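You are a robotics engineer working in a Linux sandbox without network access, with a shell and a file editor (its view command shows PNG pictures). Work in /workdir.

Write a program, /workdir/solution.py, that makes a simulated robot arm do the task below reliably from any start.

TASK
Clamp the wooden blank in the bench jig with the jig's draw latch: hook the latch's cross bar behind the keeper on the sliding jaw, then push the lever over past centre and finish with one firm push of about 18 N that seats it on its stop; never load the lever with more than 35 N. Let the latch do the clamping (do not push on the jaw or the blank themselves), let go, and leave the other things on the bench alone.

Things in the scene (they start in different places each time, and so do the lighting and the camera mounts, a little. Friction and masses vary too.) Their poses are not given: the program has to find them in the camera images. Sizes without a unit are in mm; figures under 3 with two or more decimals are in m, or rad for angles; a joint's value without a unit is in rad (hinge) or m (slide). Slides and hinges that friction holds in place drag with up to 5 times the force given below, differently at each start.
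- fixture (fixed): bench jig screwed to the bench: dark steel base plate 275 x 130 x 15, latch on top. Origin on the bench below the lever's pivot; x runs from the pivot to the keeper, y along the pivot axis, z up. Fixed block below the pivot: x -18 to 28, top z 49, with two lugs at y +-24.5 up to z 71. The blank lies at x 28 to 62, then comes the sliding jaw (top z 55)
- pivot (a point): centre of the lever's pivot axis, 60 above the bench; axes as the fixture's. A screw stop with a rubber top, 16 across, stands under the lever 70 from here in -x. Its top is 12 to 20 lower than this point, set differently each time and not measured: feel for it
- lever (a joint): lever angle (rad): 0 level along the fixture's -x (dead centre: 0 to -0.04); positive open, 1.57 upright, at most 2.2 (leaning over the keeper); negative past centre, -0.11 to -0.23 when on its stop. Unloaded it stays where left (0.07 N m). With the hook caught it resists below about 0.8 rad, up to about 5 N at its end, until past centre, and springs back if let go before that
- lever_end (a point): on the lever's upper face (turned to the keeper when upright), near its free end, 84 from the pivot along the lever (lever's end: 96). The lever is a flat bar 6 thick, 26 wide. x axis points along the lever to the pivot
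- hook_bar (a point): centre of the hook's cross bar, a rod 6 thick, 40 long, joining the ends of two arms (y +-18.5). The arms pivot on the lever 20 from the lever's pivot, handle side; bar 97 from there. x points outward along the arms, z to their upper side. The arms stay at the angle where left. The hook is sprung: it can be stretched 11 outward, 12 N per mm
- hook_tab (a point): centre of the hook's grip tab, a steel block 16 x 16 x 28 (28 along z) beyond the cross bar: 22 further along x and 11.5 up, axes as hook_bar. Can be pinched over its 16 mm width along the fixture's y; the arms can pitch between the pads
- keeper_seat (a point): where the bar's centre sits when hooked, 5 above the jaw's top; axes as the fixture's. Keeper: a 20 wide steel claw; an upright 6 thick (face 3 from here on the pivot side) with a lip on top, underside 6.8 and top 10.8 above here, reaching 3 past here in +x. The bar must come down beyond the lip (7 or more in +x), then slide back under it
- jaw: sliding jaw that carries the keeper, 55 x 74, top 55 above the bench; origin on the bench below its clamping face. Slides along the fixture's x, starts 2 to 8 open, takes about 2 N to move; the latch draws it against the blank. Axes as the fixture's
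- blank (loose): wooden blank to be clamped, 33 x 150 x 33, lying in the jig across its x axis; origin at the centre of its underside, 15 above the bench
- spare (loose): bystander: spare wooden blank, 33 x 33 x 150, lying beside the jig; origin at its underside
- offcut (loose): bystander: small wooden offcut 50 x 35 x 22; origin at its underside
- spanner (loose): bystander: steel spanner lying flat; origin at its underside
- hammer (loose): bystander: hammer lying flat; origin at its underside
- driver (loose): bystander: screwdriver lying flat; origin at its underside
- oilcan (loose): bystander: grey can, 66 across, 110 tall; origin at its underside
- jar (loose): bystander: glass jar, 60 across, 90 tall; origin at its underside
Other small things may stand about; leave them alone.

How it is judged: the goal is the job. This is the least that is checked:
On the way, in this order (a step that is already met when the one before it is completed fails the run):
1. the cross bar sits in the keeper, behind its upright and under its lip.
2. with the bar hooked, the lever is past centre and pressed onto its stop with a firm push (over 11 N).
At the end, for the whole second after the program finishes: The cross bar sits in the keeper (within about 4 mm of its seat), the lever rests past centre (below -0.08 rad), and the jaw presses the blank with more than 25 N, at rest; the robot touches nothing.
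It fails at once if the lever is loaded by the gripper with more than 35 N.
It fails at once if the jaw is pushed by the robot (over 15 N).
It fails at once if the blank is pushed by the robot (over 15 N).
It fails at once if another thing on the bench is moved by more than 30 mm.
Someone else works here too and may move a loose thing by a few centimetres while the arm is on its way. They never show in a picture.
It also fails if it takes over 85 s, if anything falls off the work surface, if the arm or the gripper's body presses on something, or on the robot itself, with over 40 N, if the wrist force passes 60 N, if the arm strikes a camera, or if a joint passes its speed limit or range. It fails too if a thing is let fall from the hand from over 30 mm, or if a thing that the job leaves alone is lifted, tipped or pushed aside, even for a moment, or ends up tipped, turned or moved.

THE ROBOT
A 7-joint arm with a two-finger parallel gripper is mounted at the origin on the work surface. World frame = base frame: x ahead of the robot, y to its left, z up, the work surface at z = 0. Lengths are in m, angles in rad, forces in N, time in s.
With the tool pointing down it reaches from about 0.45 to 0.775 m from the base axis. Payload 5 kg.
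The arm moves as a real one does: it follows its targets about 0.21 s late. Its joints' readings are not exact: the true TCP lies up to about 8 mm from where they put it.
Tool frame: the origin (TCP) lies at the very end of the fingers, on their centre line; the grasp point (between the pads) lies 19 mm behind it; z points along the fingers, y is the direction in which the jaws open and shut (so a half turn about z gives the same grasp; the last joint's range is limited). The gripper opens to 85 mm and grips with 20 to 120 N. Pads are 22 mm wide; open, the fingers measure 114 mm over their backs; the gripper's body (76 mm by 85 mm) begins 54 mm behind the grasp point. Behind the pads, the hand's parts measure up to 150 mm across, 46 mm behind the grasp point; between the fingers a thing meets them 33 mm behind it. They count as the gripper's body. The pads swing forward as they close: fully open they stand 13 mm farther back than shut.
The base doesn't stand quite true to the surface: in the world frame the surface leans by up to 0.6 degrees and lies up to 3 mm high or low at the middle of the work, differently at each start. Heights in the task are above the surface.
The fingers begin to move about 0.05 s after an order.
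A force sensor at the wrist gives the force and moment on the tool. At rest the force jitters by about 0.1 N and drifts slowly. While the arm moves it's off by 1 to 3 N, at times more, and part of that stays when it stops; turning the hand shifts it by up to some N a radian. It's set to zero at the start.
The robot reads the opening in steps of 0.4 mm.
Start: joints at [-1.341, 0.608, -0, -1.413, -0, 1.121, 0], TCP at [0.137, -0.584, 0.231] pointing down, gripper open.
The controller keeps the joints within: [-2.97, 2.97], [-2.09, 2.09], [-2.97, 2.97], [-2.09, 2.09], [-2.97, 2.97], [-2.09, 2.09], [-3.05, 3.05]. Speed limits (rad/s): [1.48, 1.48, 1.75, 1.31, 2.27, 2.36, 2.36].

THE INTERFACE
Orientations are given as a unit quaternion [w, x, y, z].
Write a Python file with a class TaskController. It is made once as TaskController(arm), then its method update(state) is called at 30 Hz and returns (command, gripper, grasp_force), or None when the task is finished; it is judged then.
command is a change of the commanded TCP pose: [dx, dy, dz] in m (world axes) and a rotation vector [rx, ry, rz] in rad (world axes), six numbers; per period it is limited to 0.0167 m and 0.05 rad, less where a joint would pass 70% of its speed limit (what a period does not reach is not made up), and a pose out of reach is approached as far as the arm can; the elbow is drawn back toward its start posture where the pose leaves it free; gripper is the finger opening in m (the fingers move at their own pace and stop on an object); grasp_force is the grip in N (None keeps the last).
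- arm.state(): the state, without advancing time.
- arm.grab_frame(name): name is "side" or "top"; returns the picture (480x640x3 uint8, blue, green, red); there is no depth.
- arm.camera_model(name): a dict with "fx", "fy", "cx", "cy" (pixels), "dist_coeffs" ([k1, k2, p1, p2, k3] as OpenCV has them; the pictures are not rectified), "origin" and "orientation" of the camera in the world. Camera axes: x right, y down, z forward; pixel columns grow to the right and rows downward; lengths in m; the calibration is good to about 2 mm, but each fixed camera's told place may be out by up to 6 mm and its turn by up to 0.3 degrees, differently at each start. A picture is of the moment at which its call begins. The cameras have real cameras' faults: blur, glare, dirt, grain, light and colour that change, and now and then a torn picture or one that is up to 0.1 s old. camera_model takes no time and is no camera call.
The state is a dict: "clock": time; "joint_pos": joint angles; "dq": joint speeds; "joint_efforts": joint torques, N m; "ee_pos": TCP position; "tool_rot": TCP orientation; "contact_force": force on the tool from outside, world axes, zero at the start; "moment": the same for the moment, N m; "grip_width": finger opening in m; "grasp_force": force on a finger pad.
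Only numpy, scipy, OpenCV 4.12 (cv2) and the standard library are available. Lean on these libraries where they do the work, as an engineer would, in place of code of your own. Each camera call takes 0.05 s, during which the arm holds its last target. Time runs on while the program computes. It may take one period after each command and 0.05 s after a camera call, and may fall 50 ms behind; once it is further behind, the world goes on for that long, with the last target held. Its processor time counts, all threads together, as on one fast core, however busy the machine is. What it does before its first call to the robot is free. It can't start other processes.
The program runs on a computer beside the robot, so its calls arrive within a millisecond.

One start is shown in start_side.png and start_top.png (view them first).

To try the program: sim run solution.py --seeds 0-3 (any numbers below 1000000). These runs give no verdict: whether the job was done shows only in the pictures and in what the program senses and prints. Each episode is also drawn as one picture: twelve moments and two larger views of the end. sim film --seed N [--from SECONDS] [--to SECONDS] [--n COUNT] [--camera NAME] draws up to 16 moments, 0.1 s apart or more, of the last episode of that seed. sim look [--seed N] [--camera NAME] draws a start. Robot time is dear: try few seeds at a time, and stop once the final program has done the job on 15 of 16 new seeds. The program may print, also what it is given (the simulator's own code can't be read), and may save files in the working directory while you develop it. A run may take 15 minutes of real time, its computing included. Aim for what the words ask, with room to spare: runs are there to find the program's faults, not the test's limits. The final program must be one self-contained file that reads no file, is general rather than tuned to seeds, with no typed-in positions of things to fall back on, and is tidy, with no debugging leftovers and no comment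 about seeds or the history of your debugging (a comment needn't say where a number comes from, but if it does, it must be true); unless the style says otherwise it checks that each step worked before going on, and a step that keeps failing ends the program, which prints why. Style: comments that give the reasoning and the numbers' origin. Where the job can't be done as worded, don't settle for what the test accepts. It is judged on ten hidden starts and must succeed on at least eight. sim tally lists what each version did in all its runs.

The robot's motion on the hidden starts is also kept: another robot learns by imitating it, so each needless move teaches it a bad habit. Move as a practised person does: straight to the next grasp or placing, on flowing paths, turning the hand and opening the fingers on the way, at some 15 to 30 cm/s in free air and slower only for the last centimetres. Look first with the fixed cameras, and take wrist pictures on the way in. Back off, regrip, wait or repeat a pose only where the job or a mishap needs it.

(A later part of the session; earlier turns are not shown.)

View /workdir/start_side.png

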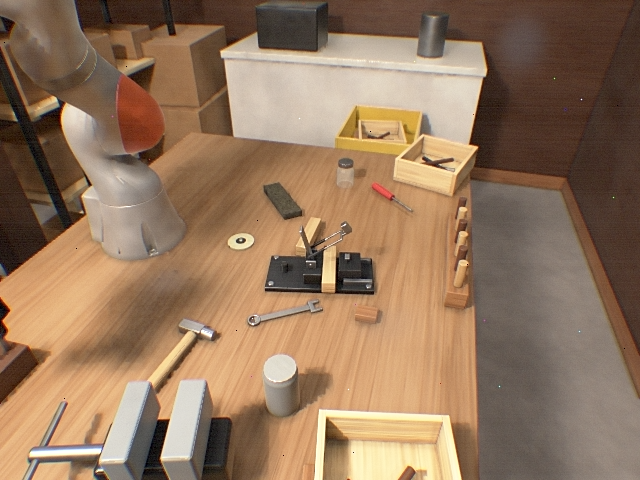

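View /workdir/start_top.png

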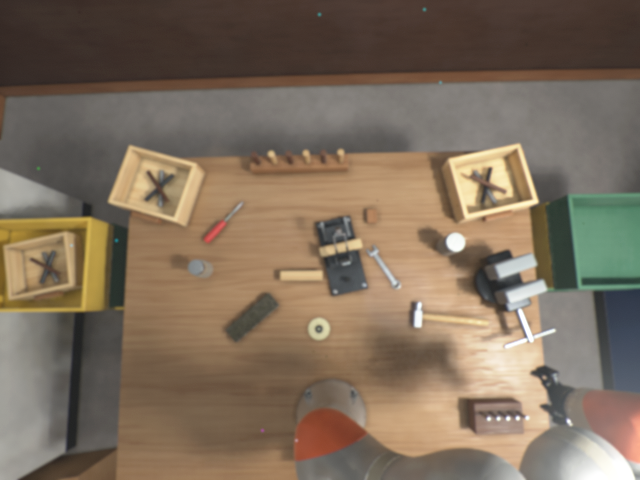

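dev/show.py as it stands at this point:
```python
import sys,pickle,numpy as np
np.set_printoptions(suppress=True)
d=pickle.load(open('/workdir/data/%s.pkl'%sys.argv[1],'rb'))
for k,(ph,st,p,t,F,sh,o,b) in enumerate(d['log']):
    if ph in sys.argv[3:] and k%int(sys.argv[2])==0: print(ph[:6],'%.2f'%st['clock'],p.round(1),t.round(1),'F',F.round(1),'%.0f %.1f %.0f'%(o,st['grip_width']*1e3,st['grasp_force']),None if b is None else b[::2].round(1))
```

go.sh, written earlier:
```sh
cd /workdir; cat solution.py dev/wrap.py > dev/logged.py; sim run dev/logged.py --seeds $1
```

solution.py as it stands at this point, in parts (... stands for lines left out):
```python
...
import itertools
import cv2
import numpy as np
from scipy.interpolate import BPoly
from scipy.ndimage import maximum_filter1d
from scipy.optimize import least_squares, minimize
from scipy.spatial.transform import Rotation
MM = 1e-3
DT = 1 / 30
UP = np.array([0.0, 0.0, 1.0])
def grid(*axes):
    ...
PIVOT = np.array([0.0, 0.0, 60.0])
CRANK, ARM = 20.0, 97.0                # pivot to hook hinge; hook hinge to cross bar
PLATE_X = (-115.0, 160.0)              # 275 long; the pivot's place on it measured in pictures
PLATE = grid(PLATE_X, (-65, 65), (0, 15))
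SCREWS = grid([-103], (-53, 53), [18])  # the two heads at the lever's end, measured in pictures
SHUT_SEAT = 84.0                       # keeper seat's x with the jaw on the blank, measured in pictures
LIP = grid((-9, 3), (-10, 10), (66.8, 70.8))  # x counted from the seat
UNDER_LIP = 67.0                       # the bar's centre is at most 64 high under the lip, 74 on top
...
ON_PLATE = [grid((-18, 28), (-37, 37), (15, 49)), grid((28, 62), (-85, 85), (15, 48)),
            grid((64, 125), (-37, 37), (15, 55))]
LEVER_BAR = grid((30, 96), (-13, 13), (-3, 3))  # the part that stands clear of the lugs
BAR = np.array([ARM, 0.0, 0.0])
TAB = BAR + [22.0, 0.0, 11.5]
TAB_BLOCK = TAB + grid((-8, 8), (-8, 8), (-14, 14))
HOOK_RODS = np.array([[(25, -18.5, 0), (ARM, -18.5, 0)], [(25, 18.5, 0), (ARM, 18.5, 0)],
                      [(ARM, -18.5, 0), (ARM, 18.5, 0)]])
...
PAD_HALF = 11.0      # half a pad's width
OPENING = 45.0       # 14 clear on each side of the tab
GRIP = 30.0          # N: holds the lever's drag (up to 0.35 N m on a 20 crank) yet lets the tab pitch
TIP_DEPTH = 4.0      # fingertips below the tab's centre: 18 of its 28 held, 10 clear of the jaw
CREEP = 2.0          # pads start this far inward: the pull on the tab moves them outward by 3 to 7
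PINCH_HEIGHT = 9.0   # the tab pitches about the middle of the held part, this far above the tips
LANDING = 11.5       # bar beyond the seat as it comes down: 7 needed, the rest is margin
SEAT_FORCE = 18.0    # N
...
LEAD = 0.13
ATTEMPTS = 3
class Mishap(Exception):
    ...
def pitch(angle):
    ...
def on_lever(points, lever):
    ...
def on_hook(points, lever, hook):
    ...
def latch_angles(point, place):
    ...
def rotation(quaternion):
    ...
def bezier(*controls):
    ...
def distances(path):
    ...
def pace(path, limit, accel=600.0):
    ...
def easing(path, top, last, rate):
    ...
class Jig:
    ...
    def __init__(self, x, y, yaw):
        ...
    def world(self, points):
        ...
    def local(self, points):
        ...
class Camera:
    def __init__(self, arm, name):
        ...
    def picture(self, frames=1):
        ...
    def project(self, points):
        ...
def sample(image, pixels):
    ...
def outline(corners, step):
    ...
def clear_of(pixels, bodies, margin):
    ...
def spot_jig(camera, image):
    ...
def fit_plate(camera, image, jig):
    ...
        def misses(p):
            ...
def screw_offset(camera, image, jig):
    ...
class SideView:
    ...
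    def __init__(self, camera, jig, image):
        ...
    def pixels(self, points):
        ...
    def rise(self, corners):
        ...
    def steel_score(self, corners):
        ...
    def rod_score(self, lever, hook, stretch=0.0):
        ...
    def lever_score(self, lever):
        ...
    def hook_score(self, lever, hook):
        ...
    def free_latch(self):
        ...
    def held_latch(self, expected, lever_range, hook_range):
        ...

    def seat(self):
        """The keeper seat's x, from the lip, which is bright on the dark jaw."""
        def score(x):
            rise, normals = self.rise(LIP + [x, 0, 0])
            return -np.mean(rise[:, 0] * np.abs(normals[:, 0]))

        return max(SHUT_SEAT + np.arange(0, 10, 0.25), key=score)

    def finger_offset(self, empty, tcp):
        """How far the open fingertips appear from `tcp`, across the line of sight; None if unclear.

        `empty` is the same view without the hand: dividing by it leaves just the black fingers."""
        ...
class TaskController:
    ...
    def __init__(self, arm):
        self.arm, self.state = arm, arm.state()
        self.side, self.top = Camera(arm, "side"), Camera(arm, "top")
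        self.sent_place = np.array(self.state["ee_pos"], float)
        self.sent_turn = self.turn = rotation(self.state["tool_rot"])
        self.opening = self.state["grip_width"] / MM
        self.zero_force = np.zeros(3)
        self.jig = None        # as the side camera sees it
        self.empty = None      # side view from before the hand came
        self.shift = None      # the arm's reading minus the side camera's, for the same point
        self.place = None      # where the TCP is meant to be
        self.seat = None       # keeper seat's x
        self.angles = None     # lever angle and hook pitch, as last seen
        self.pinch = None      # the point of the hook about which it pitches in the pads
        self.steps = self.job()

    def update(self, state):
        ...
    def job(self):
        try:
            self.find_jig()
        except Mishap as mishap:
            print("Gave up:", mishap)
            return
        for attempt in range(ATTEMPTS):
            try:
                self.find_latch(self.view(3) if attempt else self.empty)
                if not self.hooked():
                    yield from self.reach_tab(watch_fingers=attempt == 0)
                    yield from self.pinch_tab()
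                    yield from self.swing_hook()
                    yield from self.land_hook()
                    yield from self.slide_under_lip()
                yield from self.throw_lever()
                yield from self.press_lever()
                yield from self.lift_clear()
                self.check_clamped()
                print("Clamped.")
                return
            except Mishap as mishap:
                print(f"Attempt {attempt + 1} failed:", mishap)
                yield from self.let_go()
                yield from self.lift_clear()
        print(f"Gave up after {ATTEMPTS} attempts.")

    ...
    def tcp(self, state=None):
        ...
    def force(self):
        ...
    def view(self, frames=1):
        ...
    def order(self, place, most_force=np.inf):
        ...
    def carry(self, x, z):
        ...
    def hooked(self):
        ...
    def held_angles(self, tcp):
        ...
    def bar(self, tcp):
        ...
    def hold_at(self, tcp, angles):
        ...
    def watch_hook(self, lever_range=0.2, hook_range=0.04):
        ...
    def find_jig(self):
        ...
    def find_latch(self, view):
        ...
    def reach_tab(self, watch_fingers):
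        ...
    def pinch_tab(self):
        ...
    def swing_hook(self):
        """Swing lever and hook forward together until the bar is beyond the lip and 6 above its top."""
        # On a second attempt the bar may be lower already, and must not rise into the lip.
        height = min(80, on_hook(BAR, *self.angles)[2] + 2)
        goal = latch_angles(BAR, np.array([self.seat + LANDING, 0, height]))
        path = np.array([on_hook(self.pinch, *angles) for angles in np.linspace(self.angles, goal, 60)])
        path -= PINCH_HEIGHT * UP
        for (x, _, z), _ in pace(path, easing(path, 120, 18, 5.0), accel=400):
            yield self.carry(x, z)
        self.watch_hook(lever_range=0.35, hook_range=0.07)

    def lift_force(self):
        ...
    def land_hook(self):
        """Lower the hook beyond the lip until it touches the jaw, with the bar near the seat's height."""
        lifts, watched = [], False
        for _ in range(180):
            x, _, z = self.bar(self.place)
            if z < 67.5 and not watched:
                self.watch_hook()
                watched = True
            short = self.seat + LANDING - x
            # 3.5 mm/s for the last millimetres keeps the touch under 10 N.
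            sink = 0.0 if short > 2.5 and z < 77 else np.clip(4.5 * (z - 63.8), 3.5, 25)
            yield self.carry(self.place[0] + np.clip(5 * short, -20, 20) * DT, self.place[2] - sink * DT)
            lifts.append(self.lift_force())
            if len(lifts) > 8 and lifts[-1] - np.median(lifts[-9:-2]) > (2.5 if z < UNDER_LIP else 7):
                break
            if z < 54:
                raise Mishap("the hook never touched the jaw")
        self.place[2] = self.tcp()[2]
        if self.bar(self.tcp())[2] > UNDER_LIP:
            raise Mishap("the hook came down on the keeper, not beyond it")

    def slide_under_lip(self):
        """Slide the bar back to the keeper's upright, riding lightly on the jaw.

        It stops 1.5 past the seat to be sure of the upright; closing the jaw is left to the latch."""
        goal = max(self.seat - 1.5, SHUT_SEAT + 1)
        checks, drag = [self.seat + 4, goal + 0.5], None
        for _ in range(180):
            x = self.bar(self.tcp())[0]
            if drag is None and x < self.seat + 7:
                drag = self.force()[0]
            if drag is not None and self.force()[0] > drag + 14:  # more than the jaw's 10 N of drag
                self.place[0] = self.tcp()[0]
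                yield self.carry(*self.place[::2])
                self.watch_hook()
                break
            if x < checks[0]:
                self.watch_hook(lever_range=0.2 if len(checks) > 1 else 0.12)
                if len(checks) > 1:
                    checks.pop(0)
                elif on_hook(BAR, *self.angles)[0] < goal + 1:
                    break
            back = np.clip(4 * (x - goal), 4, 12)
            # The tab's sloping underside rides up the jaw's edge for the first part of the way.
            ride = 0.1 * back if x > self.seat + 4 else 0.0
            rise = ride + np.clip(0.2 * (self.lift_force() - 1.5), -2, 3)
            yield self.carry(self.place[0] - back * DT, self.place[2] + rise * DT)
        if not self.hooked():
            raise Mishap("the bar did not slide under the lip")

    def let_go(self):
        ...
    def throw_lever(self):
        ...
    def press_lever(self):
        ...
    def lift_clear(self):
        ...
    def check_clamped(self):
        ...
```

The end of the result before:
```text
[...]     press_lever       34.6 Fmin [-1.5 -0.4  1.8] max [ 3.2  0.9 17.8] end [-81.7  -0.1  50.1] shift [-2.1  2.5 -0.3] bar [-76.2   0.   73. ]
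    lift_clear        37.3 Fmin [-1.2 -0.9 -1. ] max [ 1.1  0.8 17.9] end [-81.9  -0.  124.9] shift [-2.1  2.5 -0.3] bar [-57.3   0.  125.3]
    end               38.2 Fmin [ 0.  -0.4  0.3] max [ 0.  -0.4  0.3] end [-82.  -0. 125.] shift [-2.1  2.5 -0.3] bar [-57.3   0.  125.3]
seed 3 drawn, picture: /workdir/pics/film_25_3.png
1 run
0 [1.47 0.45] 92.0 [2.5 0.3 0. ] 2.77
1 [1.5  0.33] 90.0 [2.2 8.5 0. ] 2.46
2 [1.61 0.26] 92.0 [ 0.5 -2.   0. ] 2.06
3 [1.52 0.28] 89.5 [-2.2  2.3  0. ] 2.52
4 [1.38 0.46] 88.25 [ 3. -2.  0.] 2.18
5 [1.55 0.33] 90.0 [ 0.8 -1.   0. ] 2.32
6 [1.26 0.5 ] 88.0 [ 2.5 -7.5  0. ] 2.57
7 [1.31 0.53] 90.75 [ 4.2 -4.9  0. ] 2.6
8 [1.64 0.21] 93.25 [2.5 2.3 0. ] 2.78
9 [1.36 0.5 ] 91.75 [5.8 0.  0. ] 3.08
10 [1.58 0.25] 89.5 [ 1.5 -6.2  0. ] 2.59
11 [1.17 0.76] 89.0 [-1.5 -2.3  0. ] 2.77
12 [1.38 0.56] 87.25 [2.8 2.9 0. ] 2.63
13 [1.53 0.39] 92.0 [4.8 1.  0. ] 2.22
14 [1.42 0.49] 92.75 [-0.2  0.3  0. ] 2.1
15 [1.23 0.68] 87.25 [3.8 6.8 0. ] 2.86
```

```bash
cd /workdir; python3 - <<'E'
s=open('solution.py').read()
def rep(a,b):
    global s
    assert s.count(a)==1,a
    s=s.replace(a,b)
rep("""        # On a second attempt the bar may be lower already, and must not rise into the lip.
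        height = min(80, on_hook(BAR, *self.angles)[2] + 2)
""","""        # After a mishap the hook may stand steep, and creep more on its way down,
        # or lie low, and must not rise into the lip.
        height = min(80 + 10 * max(0.0, self.angles[1] - 0.8), on_hook(BAR, *self.angles)[2] + 2)
""")
rep("hook_range=0.07","hook_range=0.09")
rep("np.arange(0, 10, 0.25), key=score","np.arange(1, 10, 0.25), key=score")
rep("yield from self.slide_under_lip()","yield from self.seat_bar()")
rep("""        self.place[2] = self.tcp()[2]
""","""        self.place[2] = self.tcp()[2]
        self.pitch_drag = abs(np.median(lifts[-15:-2]))
""")
rep("        self.steps = self.job()","        self.pitch_drag = None  # force it takes to pitch the held hook\n        self.steps = self.job()")
rep("""    def slide_under_lip(self):
""","""    def seat_bar(self):
        \"\"\"Slide the bar under the lip and make sure by feel that it is there.\"\"\"
        for _ in range(2):
            yield from self.slide_to_keeper()
            if (yield from self.feel_lip()):
                return
            self.seat = SHUT_SEAT + 1  # a free-running jaw has gone along under the tab
        raise Mishap("there is no lip above the bar")

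    def feel_lip(self):
        \"\"\"Ease the bar up: the lip stops it within about 2. If nothing does, put it back.\"\"\"
        low = self.place[2]
        while self.place[2] < low + 4.5:
            yield self.carry(self.place[0], self.place[2] + 4 * DT)
            if self.lift_force() < -self.pitch_drag - 3:
                return True
        while self.place[2] > low:
            yield self.carry(self.place[0], self.place[2] - 5 * DT)
        return False

    def slide_to_keeper(self):
""")
rep("the bar did not slide under the lip","the bar did not reach the keeper's upright")
open('solution.py','w').write(s)
E
cat > dev/f3.py <<'E'

_T2=TaskController
class TaskController(_T2):
    def seat_bar(s):
        s.seat+=7
        yield from _T2.seat_bar(s)
E
cat solution.py dev/wrap.py dev/f3.py > dev/fault3.py; sim run dev/fault3.py --seeds 6; bash dev/go.sh 8;  python3 dev/show.py r_802428 2 seat_bar; python3 dev/show.py r_781800 3 seat_bar
```

```text
seed 6: ran (23.01 s, 0.74 s of it while the program computed)
  peaks (forces smoothed over 0.04 s; joint_speed as a share of its limit): {'wrist_N': 13.31, 'joint_speed': 0.32}
  printed:
    Attempt 1 failed: the bar did not reach the keeper's upright
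    Attempt 2 failed: the bar did not reach the keeper's upright
    Attempt 3 failed: the bar did not reach the keeper's upright
    Gave up after 3 attempts.
    file r_781800 seat 95.0 yaw -7
    finger 3.8333 [ 91.8  -3.5 227.3] [-0.2 -1.  -1.5]
    finger 3.9167 [ 92.5  -0.9 213.9] [-0.3 -0.7 -1. ]
    finger 4.0 [ 92.7   0.1 204. ] [-0.3 -0.7 -1. ]
    finger 4.0833 [ 92.7   0.4 196.7] [-0.5 -0.2 -0. ]
    held 7.27 [1.67 0.01] (array([1.67, 0.03]), array([98.9,  0. , 80.7]), array([98.8,  0. , 82.6]), 0.73, 0.58)
    held 8.05 [ 1.68 -0.12] (array([ 1.67, -0.12]), array([98.6,  0. , 68.7]), array([98.3,  0. , 68.2]), 0.72, 0.62)
    held 9.87 [ 1.76 -0.2 ] (array([ 1.73, -0.18]), array([98.9,  0. , 60.8]), array([98.6,  0. , 62.4]), 0.82, 0.65)
    held 10.18 [ 1.68 -0.18] (array([ 1.73, -0.18]), array([97.6,  0. , 62.7]), array([98.6,  0. , 62.6]), 0.83, 0.66)
    held 14.09 [ 1.73 -0.16] (array([ 1.73, -0.16]), array([98.9,  0. , 64.3]), array([98.9,  0. , 64.3]), 0.82, 0.64)
    held 14.09 [ 1.73 -0.15] (array([ 1.73, -0.15]), array([99. ,  0. , 64.9]), array([99. ,  0. , 64.9]), 0.82, 0.68)
    held 15.12 [ 1.72 -0.17] (array([ 1.72, -0.17]), array([98.6,  0. , 63.2]), array([98.6,  0. , 63.2]), 0.83, 0.64)
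    held 15.28 [ 1.69 -0.17] (array([ 1.7 , -0.16]), array([98. ,  0. , 63.7]), array([98.4,  0. , 64.6]), 0.76, 0.64)
    held 19.24 [ 1.69 -0.16] (array([ 1.7 , -0.16]), array([98.1,  0. , 64.7]), array([98.4,  0. , 64.7]), 0.74, 0.66)
    held 19.24 [ 1.71 -0.15] (array([ 1.71, -0.16]), array([98.7,  0. , 65.1]), array([98.5,  0. , 64.1]), 0.75, 0.68)
    held 20.21 [ 1.74 -0.18] (array([ 1.72, -0.18]), array([98.7,  0. , 62.1]), array([98.5,  0. , 62.6]), 0.85, 0.63)
    held 20.56 [ 1.66 -0.18] (array([ 1.73, -0.18]), array([97.3,  0. , 63. ]), array([98.5,  0. , 62.3]), 0.86, 0.65)
    reach_tab          0.0 Fmin [-2.7 -2.4 -2.2] max [1.7 1.7 2.3] end [ 92.3   0.  144.5] shift [ 2.8 -6.7  1. ] bar None
    pinch_tab          5.2 Fmin [-2.6 -4.9 -4.1] max [1.2 0.2 1.1] end [ 91.5   1.8 141.3] shift [  3.8 -10.5   3.8] bar None
    swing_hook         6.4 Fmin [-8.6 -1.7 -6.2] max [-3.3  1.8  2.4] end [121.2  -0.   89.5] shift [  3.8 -10.1   3.8] bar [98.8  0.  81.3]
    land_hook          7.3 Fmin [-7.5 -0.5  2.1] max [-2.3  1.   5.1] end [124.5   0.   62.2] shift [ 3.8 -9.9  3.8] bar [98.8  0.  60.9]
    seat_bar           9.9 Fmin [-7.8  0.   3. ] max [ 7.4  0.5 11.6] end [123.5  -0.   62.4] shift [ 3.8 -9.9  3.8] bar [97.6  0.  62.6]
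    let_go            10.2 Fmin [-0.8 -0.3 -0.1] max [9.  0.3 3.1] end [123.   -0.   62.5] shift [ 3.8 -9.9  3.8] bar [98.2  0.  62.5]
    lift_clear        10.4 Fmin [-0.8 -1.3 -2.3] max [1.6 0.7 2.3] end [123.5   0.  137.7] shift [ 3.8 -9.9  3.8] bar [101.4   0.  118.2]
    reach_tab         11.3 Fmin [-0.7 -1.  -0.3] max [1.2 0.3 1.5] end [120.3   0.   68.3] shift [ 3.8 -9.9  3.8] bar [95.9  0.  67.3]
    pinch_tab         13.0 Fmin [-0.1 -0.3 -0.9] max [0.5 0.4 0.2] end [120.3   0.   67. ] shift [  3.9 -10.    3.9] bar [95.8  0.  66.2]
    swing_hook        14.0 Fmin [ 0.   0.4 -1.9] max [0.5 0.6 0.1] end [120.4   0.   67.6] shift [  3.9 -10.    3.9] bar [98.8  0.  63.9]
    land_hook         14.1 Fmin [-2.6 -0.1 -3.9] max [-0.8  0.8  3.8] end [120.6  -0.   66.7] shift [ 3.9 -9.9  3.9] bar [99.   0.  63.1]
    seat_bar          15.0 Fmin [-3.  -0.2  2.3] max [11.4  0.4  8.5] end [119.8  -0.   67.3] shift [ 3.9 -9.9  3.9] bar [98.2  0.  63.6]
    let_go            15.3 Fmin [-0.6  0.   0.3] max [10.7  0.3  2.2] end [119.2  -0.   67.1] shift [ 3.9 -9.9  3.9] bar [97.9  0.  64.5]
    lift_clear        15.5 Fmin [-0.8 -0.9 -1.5] max [0.6 0.8 2.3] end [119.7  -0.  142.5] shift [ 3.9 -9.9  3.9] bar [ 99.8   0.  120.8]
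    reach_tab         16.4 Fmin [-1.  -1.2 -0.8] max [0.8 1.1 2.1] end [118.8   0.   68.6] shift [ 3.9 -9.9  3.9] bar [97.8  0.  65.7]
    pinch_tab         18.1 Fmin [-0.3 -0.3  0.1] max [0.3 0.5 0.7] end [118.8  -0.   67.3] shift [ 3.9 -9.9  3.9] bar [97.6  0.  64.6]
    swing_hook        19.1 Fmin [-5.1  0.1 -2.2] max [0.1 0.5 0.4] end [119.3  -0.   68.2] shift [ 3.9 -9.9  3.9] bar [97.8  0.  64.4]
    land_hook         19.2 Fmin [-10.3  -0.2  -3.8] max [-6.8  0.3  2.2] end [120.3  -0.   66.7] shift [ 3.9 -9.9  3.9] bar [98.7  0.  62.2]
    seat_bar          20.2 Fmin [-8.7 -0.2  1.6] max [8.3 0.4 8.8] end [119.2   0.   66.9] shift [ 3.9 -9.8  3.9] bar [97.4  0.  62.9]
    let_go            20.6 Fmin [-1.1 -0.2 -0.1] max [10.4 -0.1  2.3] end [118.6  -0.   66.9] shift [ 3.9 -9.8  3.9] bar [98.   0.  62.3]
    lift_clear        20.8 Fmin [-0.9 -1.3 -1.9] max [1.  1.1 1.5] end [119.2  -0.  142.2] shift [ 3.9 -9.8  3.9] bar [100.8   0.  119.1]
    end               21.7 Fmin [0.3 0.1 0.2] max [0.3 0.1 0.2] end [119.1  -0.  142.3] shift [ 3.9 -9.8  3.9] bar [100.8   0.  119.1]
seed 6 drawn, picture: /workdir/pics/film_26_6.png
1 run
seed 8: ran (19.72 s, 0.54 s of it while the program computed)
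  peaks (forces smoothed over 0.04 s; joint_speed as a share of its limit): {'wrist_N': 17.97, 'joint_speed': 0.54}
  printed:
    Clamped.
    file r_802428 seat 93.25 yaw 14
    finger 4.4167 [111.1  -4.9 199.3] [-1.9 -0.8 -1.9]
    finger 4.5 [112.9  -1.6 185.7] [-1.9 -0.8 -1.9]
    finger 4.5833 [113.6  -0.1 175.4] [-1.9 -0.8 -1.9]
    finger 4.6667 [113.8   0.4 167.9] [-2.6 -0.8 -2. ]
    held 7.52 [1.89 0.02] (array([ 1.8 , -0.02]), array([103.3,   0. ,  80.9]), array([101.6,   0. ,  78. ]), 0.86, 0.6)
    held 8.07 [ 1.91 -0.11] (array([ 1.91, -0.1 ]), array([103. ,   0. ,  68.3]), array([103.1,   0. ,  68.8]), 0.82, 0.79)
    held 10.72 [ 1.65 -0.18] (array([ 1.71, -0.18]), array([97. ,  0. , 62.6]), array([98.2,  0. , 62. ]), 0.72, 0.71)
    held 11.37 [ 1.41 -0.18] (array([ 1.4 , -0.19]), array([92.2,  0. , 62.3]), array([92. ,  0. , 61.8]), 0.67, 0.72)
    reach_tab          0.0 Fmin [-1.7 -3.7 -2. ] max [4.1 3.4 1.5] end [113.3   0.  113.8] shift [4.4 3.4 1.9] bar None
    pinch_tab          5.8 Fmin [-0.2 -0.2 -0.3] max [2.5 5.4 3.4] end [113.3  -2.  113.7] shift [ 4.9  7.6 -0.6] bar None
    swing_hook         7.0 Fmin [-10.7  -2.5  -0.7] max [2.8 1.3 4. ] end [123.7  -0.   90. ] shift [ 4.9  7.2 -0.6] bar [103.    0.   81.7]
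    land_hook          7.5 Fmin [-10.7  -1.7   0.7] max [-8.7  0.5  2.8] end [129.1  -0.   67.4] shift [ 4.9  6.8 -0.6] bar [103.7   0.   60.9]
    seat_bar           9.9 Fmin [-9.7 -0.4 -5.2] max [14.6  0.6  7.2] end [115.9  -0.   70.3] shift [ 4.9  6.8 -0.6] bar [91.6  0.  62.3]
    throw_lever       11.7 Fmin [-3.2 -1.1 -8.8] max [12.3  1.7  4.4] end [-81.8  -0.   59.9] shift [ 4.9  6.8 -0.6] bar [-73.2   0.   85.1]
    press_lever       15.2 Fmin [-2.8 -0.2  0.4] max [ 1.7  0.7 17.8] end [-81.8   0.   53.1] shift [ 4.9  6.8 -0.6] bar [-75.    0.   78.9]
    lift_clear        17.1 Fmin [-2.8 -1.  -1.6] max [ 1.2  1.  17.9] end [-81.9   0.  127.9] shift [ 4.9  6.8 -0.6] bar [-53.6   0.  128. ]
    end               18.1 Fmin [ 0.3  0.2 -0. ] max [ 0.3  0.2 -0. ] end [-82.   0. 128.] shift [ 4.9  6.8 -0.6] bar [-53.7   0.  128.1]
seed 8 drawn, picture: /workdir/pics/film_27_8.png
1 run
seat_b 9.95 [129.2   0.   67.5] [129.2  -0.   67.3] F [-9.3 -0.2  7.2] 0 15.4 30 [103.8  60.8]
seat_b 10.02 [128.4   0.   67.6] [129.   -0.   67.4] F [-6.7 -0.   5.4] 0 15.4 30 [103.6  60.8]
seat_b 10.08 [127.6   0.   67.7] [128.5  -0.   67.5] F [-3.3  0.   2.9] 0 15.4 30 [103.1  60.9]
seat_b 10.15 [126.8   0.   67.8] [128.1  -0.   67.6] F [ 2.3 -0.1  2. ] 0 15.4 30 [102.6  61.1]
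seat_b 10.22 [126.    0.   67.9] [127.9  -0.   68. ] F [ 9.3 -0.1  1.9] 0 15.4 30 [102.4  61.4]
seat_b 10.28 [125.2   0.   68. ] [127.6  -0.   68.3] F [14.3  0.1  2.8] 0 15.4 30 [102.2  61.6]
seat_b 10.35 [124.4   0.   68.1] [127.   -0.   68.5] F [14.6 -0.1  2.3] 0 15.4 30 [101.6  61.9]
seat_b 10.42 [123.6   0.   68.3] [126.2  -0.   68.7] F [14.1  0.4  2.4] 0 15.4 30 [100.8  62. ]
seat_b 10.48 [122.8   0.   68.4] [125.4  -0.   68.8] F [13.4 -0.1  2.4] 0 15.4 30 [100.   62.2]
seat_b 10.55 [122.    0.   68.5] [124.5  -0.   68.9] F [13.2  0.1  2.9] 0 15.4 30 [99.1 62.3]
seat_b 10.62 [121.2   0.   68.6] [123.7  -0.   69. ] F [13.2 -0.   3.2] 0 15.4 30 [98.3 62.4]
seat_b 10.68 [120.4   0.   68.8] [122.9  -0.   69.1] F [12.6  0.3  3.3] 0 15.4 30 [97.5 62.5]
seat_b 10.80 [119.6   0.   68.8] [121.5  -0.   69.3] F [12.1  0.   3. ] 0 15.4 30 [97.2 62.1]
seat_b 10.87 [118.8   0.   68.9] [120.8  -0.   69.4] F [11.8 -0.2  2.5] 0 15.4 30 [96.6 62.2]
seat_b 10.93 [118.    0.   68.9] [120.1  -0.   69.4] F [11.3  0.1  2.6] 0 15.4 30 [95.9 62.2]
seat_b 11.00 [117.2   0.   69. ] [119.4  -0.   69.4] F [11.6  0.1  2.9] 0 15.4 30 [95.2 62.2]
seat_b 11.07 [116.5   0.   69. ] [118.7  -0.   69.5] F [11.3 -0.2  2.1] 0 15.4 30 [94.4 62.2]
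seat_b 11.13 [115.9   0.   69. ] [117.9  -0.   69.5] F [11.1 -0.1  2.2] 0 15.4 30 [93.7 62.2]
seat_b 11.20 [115.5   0.   69.1] [117.3  -0.   69.5] F [12.5  0.4  2. ] 0 15.4 30 [93.1 62.3]
seat_b 11.27 [115.3   0.   69.1] [116.9  -0.   69.6] F [13.1  0.6  1.9] 0 15.4 30 [92.7 62.3]
seat_b 11.33 [115.    0.   69.1] [116.6  -0.   69.6] F [12.6  0.   1.8] 0 15.4 30 [92.4 62.3]
seat_b 11.45 [115.    0.   69.4] [116.1  -0.   69.7] F [12.4  0.3  1. ] 0 15.4 30 [91.7 61.8]
seat_b 11.52 [115.    0.   69.7] [116.   -0.   69.8] F [12.3  0.1  0.8] 0 15.4 30 [91.6 61.9]
seat_b 11.58 [115.    0.   69.9] [116.  -0.  70.] F [11.7 -0.1  0.4] 0 15.4 30 [91.6 62.1]
seat_b 11.65 [115.    0.   70.2] [115.9  -0.   70.2] F [11.8 -0.  -2.9] 0 15.4 29 [91.6 62.3]
seat_b 9.98 [123.9   0.   62.3] [124.5   0.   62.1] F [-5.3  0.1  9.7] 0 15.4 32 [98.6 62.3]
seat_b 10.08 [122.7   0.   62.4] [123.9   0.   62.2] F [-0.4  0.5  5.4] 0 15.4 31 [98.  62.5]
seat_b 14.99 [120.5   0.   66.7] [120.7  -0.   66.6] F [-2.9  0.1  7. ] 0 15.4 33 [99.  63.1]
seat_b 15.09 [119.3   0.   66.9] [120.5   0.   66.7] F [ 0.5 -0.1  5.1] 0 15.4 33 [98.8 63.1]
seat_b 15.24 [119.8   0.   67. ] [119.8  -0.   67.3] F [11.4  0.3  2.3] 0 15.4 33 [98.2 63.6]
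seat_b 20.29 [120.2   0.   66.7] [120.4  -0.   66.6] F [-8.7 -0.2  8.8] 0 15.4 34 [98.6 62.5]
seat_b 20.39 [119.    0.   66.8] [119.9   0.   66.6] F [-3.5  0.2  5.4] 0 15.4 33 [98.2 62.6]
seat_b 20.49 [117.8   0.   66.8] [119.3  -0.   66.8] F [5.3 0.4 1.6] 0 15.4 33 [97.5 62.8]
```

```bash
cd /workdir; python3 - <<'E'
s=open('solution.py').read()
def rep(a,b):
    global s
    assert s.count(a)==1,a
    s=s.replace(a,b)
rep("""        checks, drag = [self.seat + 4, goal + 0.5], None
""","""        checks, start = [self.seat + 4, goal + 0.5], self.tcp()[0]
        drag = None  # the lever's: up to 20 N, and steady after 3 of travel
""")
rep("""            if drag is None and x < self.seat + 7:
                drag = self.force()[0]
            if drag is not None and self.force()[0] > drag + 14:  # more than the jaw's 10 N of drag
""","""            if drag is None and self.tcp()[0] < start - 3:
                drag = self.force()[0]
            if self.force()[0] > (drag or 20) + 14:  # more than the jaw's 10 N of drag: blocked
""")
rep("self.place[2] + 4 * DT","self.place[2] + 3 * DT")
rep("low + 4.5","low + 4")
open('solution.py','w').write(s)
E
cat solution.py dev/wrap.py dev/f3.py > dev/fault3.py; sim run dev/fault3.py --seeds 6; python3 dev/show.py r_781800 4 seat_bar
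```

```text
seed 6: ran (22.39 s, 0.51 s of it while the program computed)
  peaks (forces smoothed over 0.04 s; joint_speed as a share of its limit): {'wrist_N': 17.82, 'joint_speed': 0.52}
  printed:
    Clamped.
    file r_781800 seat 85.0 yaw -7
    finger 3.8333 [ 91.8  -3.5 227.3] [-0.2 -1.  -1.5]
    finger 3.9167 [ 92.5  -0.9 213.9] [-0.3 -0.7 -1. ]
    finger 4.0 [ 92.7   0.1 204. ] [-0.3 -0.7 -1. ]
    finger 4.0833 [ 92.7   0.4 196.7] [-0.5 -0.2 -0. ]
    held 7.27 [1.67 0.01] (array([1.67, 0.03]), array([98.9,  0. , 80.7]), array([98.8,  0. , 82.6]), 0.73, 0.58)
    held 8.05 [ 1.68 -0.12] (array([ 1.67, -0.12]), array([98.6,  0. , 68.7]), array([98.3,  0. , 68.2]), 0.72, 0.62)
    held 9.87 [ 1.76 -0.2 ] (array([ 1.73, -0.18]), array([98.9,  0. , 60.8]), array([98.6,  0. , 62.4]), 0.82, 0.65)
    held 10.58 [ 1.49 -0.17] (array([ 1.47, -0.16]), array([93.9,  0. , 63.1]), array([93.7,  0. , 64.1]), 0.62, 0.58)
    held 13.3 [ 1.21 -0.15] (array([ 1.28, -0.15]), array([88.8,  0. , 64.3]), array([90.2,  0. , 64.3]), 0.68, 0.52)
    held 13.92 [ 1.   -0.13] (array([ 1.01, -0.13]), array([85.4,  0. , 63.8]), array([85.5,  0. , 63.9]), 0.94, 0.48)
    reach_tab          0.0 Fmin [-2.7 -2.4 -2.2] max [1.7 1.7 2.3] end [ 92.3   0.  144.5] shift [ 2.8 -6.7  1. ] bar None
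    pinch_tab          5.2 Fmin [-2.6 -4.9 -4.1] max [1.2 0.2 1.1] end [ 91.5   1.8 141.3] shift [  3.8 -10.5   3.8] bar None
    swing_hook         6.4 Fmin [-8.6 -1.7 -6.2] max [-3.3  1.8  2.4] end [121.2  -0.   89.5] shift [  3.8 -10.1   3.8] bar [98.8  0.  81.3]
    land_hook          7.3 Fmin [-7.5 -0.5  2.1] max [-2.3  1.   5.1] end [124.5   0.   62.2] shift [ 3.8 -9.9  3.8] bar [98.8  0.  60.9]
    seat_bar           9.9 Fmin [-7.8 -0.4 -5.2] max [16.4  0.5 11.6] end [109.1   0.   65.9] shift [ 3.8 -9.8  3.8] bar [85.   0.  65.6]
    throw_lever       14.9 Fmin [-3.3 -1.5 -9.3] max [13.2  1.4  4.3] end [-81.8   0.   60. ] shift [ 3.8 -9.8  3.8] bar [-75.   0.  78.]
    press_lever       18.1 Fmin [-2.4 -0.3  0.8] max [ 2.   0.4 17.7] end [-81.8   0.   53.6] shift [ 3.8 -9.8  3.8] bar [-76.2   0.   72.1]
    lift_clear        19.8 Fmin [-2.3 -0.4 -1.2] max [ 1.1  1.  17.8] end [-81.9   0.  128.4] shift [ 3.8 -9.8  3.8] bar [-59.7   0.  124.2]
    end               20.8 Fmin [0.5 0.1 0.1] max [0.5 0.1 0.1] end [-82.    0.  128.5] shift [ 3.8 -9.8  3.8] bar [-59.7   0.  124.3]
seed 6 drawn, picture: /workdir/pics/film_28_6.png
1 run
seat_b 9.87 [124.7   0.   62.2] [124.5   0.   62.1] F [-7.5  0.2  7.8] 0 15.4 31 [98.6 62.4]
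seat_b 10.05 [123.1   0.   62.3] [124.1   0.   62.2] F [-2.   0.3  6.7] 0 15.4 31 [98.3 62.4]
seat_b 10.18 [121.5   0.   62.4] [123.4  -0.   62.5] F [10.   0.3  3.1] 0 15.4 31 [97.5 62.7]
seat_b 10.32 [119.9   0.   62.5] [122.2  -0.   62.9] F [11.5 -0.1  2.9] 0 15.4 31 [96.4 63. ]
seat_b 10.45 [118.9   0.   62.6] [120.7  -0.   63. ] F [10.9  0.2  2.5] 0 15.4 31 [94.9 63.1]
seat_b 10.58 [118.5   0.   62.7] [119.7  -0.   63.1] F [10.6 -0.   2.4] 0 15.4 31 [93.7 64.1]
seat_b 10.77 [118.5   0.   63.1] [119.2   0.   63.3] F [ 9.5 -0.1  1.6] 0 15.4 31 [93.2 64.2]
seat_b 10.90 [118.5   0.   63.5] [119.2   0.   63.6] F [ 9.  -0.1  0.8] 0 15.4 30 [93.2 64.5]
seat_b 11.03 [118.5   0.   63.9] [119.2   0.   63.9] F [ 8.1  0.1 -0.3] 0 15.4 30 [93.2 64.7]
seat_b 11.17 [118.5   0.   64.3] [119.2   0.   64.3] F [ 8.4  0.1 -1.4] 0 15.4 30 [93.2 65. ]
seat_b 11.30 [118.5   0.   64.7] [119.1   0.   64.6] F [ 7.7 -0.1 -2.5] 0 15.4 30 [93.2 65.3]
seat_b 11.43 [118.5   0.   65.1] [119.1   0.   65. ] F [ 7.6 -0.  -3.4] 0 15.4 30 [93.2 65.5]
seat_b 11.57 [118.5   0.   65.5] [119.1   0.   65.3] F [ 7.2 -0.2 -4.1] 0 15.4 30 [93.2 65.8]
seat_b 11.70 [118.5   0.   65.9] [119.    0.   65.7] F [ 6.9  0.1 -3.9] 0 15.4 30 [93.2 66.1]
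seat_b 11.83 [118.5   0.   66.3] [119.    0.   66.1] F [ 6.5 -0.  -3.9] 0 15.4 30 [93.2 66.4]
seat_b 11.97 [118.5   0.   66.7] [119.    0.   66.5] F [ 6.2 -0.1 -4. ] 0 15.4 30 [93.2 66.7]
seat_b 12.10 [118.5   0.   66.1] [119.   -0.   66.6] F [ 6.   0.2 -3.2] 0 15.4 30 [93.2 66.8]
seat_b 12.23 [118.5   0.   65.4] [119.   -0.   66.1] F [ 6.2  0.1 -1.8] 0 15.4 30 [93.2 66.4]
seat_b 12.37 [118.5   0.   64.7] [119.    0.   65.5] F [ 6.3 -0.3 -0. ] 0 15.4 30 [93.1 65.9]
seat_b 12.50 [118.5   0.   64.1] [119.    0.   64.8] F [5.9 0.  1.7] 0 15.4 31 [93.1 65.4]
seat_b 12.63 [118.5   0.   63.4] [119.    0.   64.2] F [ 5.9 -0.3  3.4] 0 15.4 31 [93. 65.]
seat_b 12.77 [118.5   0.   62.7] [118.9   0.   63.6] F [ 5.3 -0.3  3.4] 0 15.4 31 [92.9 64.4]
seat_b 12.90 [117.3   0.   62.8] [118.9   0.   63.1] F [7.1 0.3 5.5] 0 15.4 31 [92.8 64. ]
seat_b 13.03 [115.7   0.   63. ] [117.9   0.   63.3] F [10.7  0.1  2. ] 0 15.4 31 [91.9 64.2]
seat_b 13.17 [114.1   0.   63.2] [116.3   0.   63.5] F [11.5  0.4  1.3] 0 15.4 31 [90.4 64.3]
seat_b 13.30 [112.5   0.   63.3] [114.8  -0.   63.7] F [11.6 -0.2 -0.9] 0 15.4 30 [90.2 64.3]
seat_b 13.48 [110.9   0.   63.3] [113.    0.   63.8] F [14.3  0.4 -2.5] 0 15.4 30 [88.4 64.2]
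seat_b 13.62 [109.4   0.   63.3] [111.8  -0.   63.8] F [15.5  0.2 -3. ] 0 15.4 30 [87.3 64.1]
seat_b 13.75 [108.6   0.   63.2] [110.6   0.   63.7] F [16.   0.  -2.6] 0 15.4 30 [86.2 64. ]
seat_b 13.88 [108.1   0.   63.2] [109.9   0.   63.7] F [16.3 -0.1 -2.5] 0 15.4 30 [85.5 63.9]
seat_b 14.07 [108.1   0.   63.6] [109.4   0.   63.7] F [16.4 -0.  -3.3] 0 15.4 30 [85.1 63.9]
seat_b 14.20 [108.1   0.   64. ] [109.3   0.   64.1] F [15.2  0.1 -3.2] 0 15.4 30 [85.1 64.1]
seat_b 14.33 [108.1   0.   64.4] [109.3   0.   64.4] F [14.1  0.  -3.5] 0 15.4 30 [85.1 64.4]
seat_b 14.47 [108.1   0.   64.8] [109.2   0.   64.8] F [13.5  0.1 -3.5] 0 15.4 30 [85.  64.7]
seat_b 14.60 [108.1   0.   65.2] [109.2  -0.   65.2] F [12.7  0.1 -3.7] 0 15.4 30 [85. 65.]
seat_b 14.73 [108.1   0.   65.6] [109.1  -0.   65.6] F [12.3 -0.  -3.3] 0 15.4 30 [85.  65.3]
seat_b 14.87 [108.1   0.   66. ] [109.1   0.   65.9] F [12.1 -0.1 -5.2] 0 15.4 30 [85.  65.6]
```

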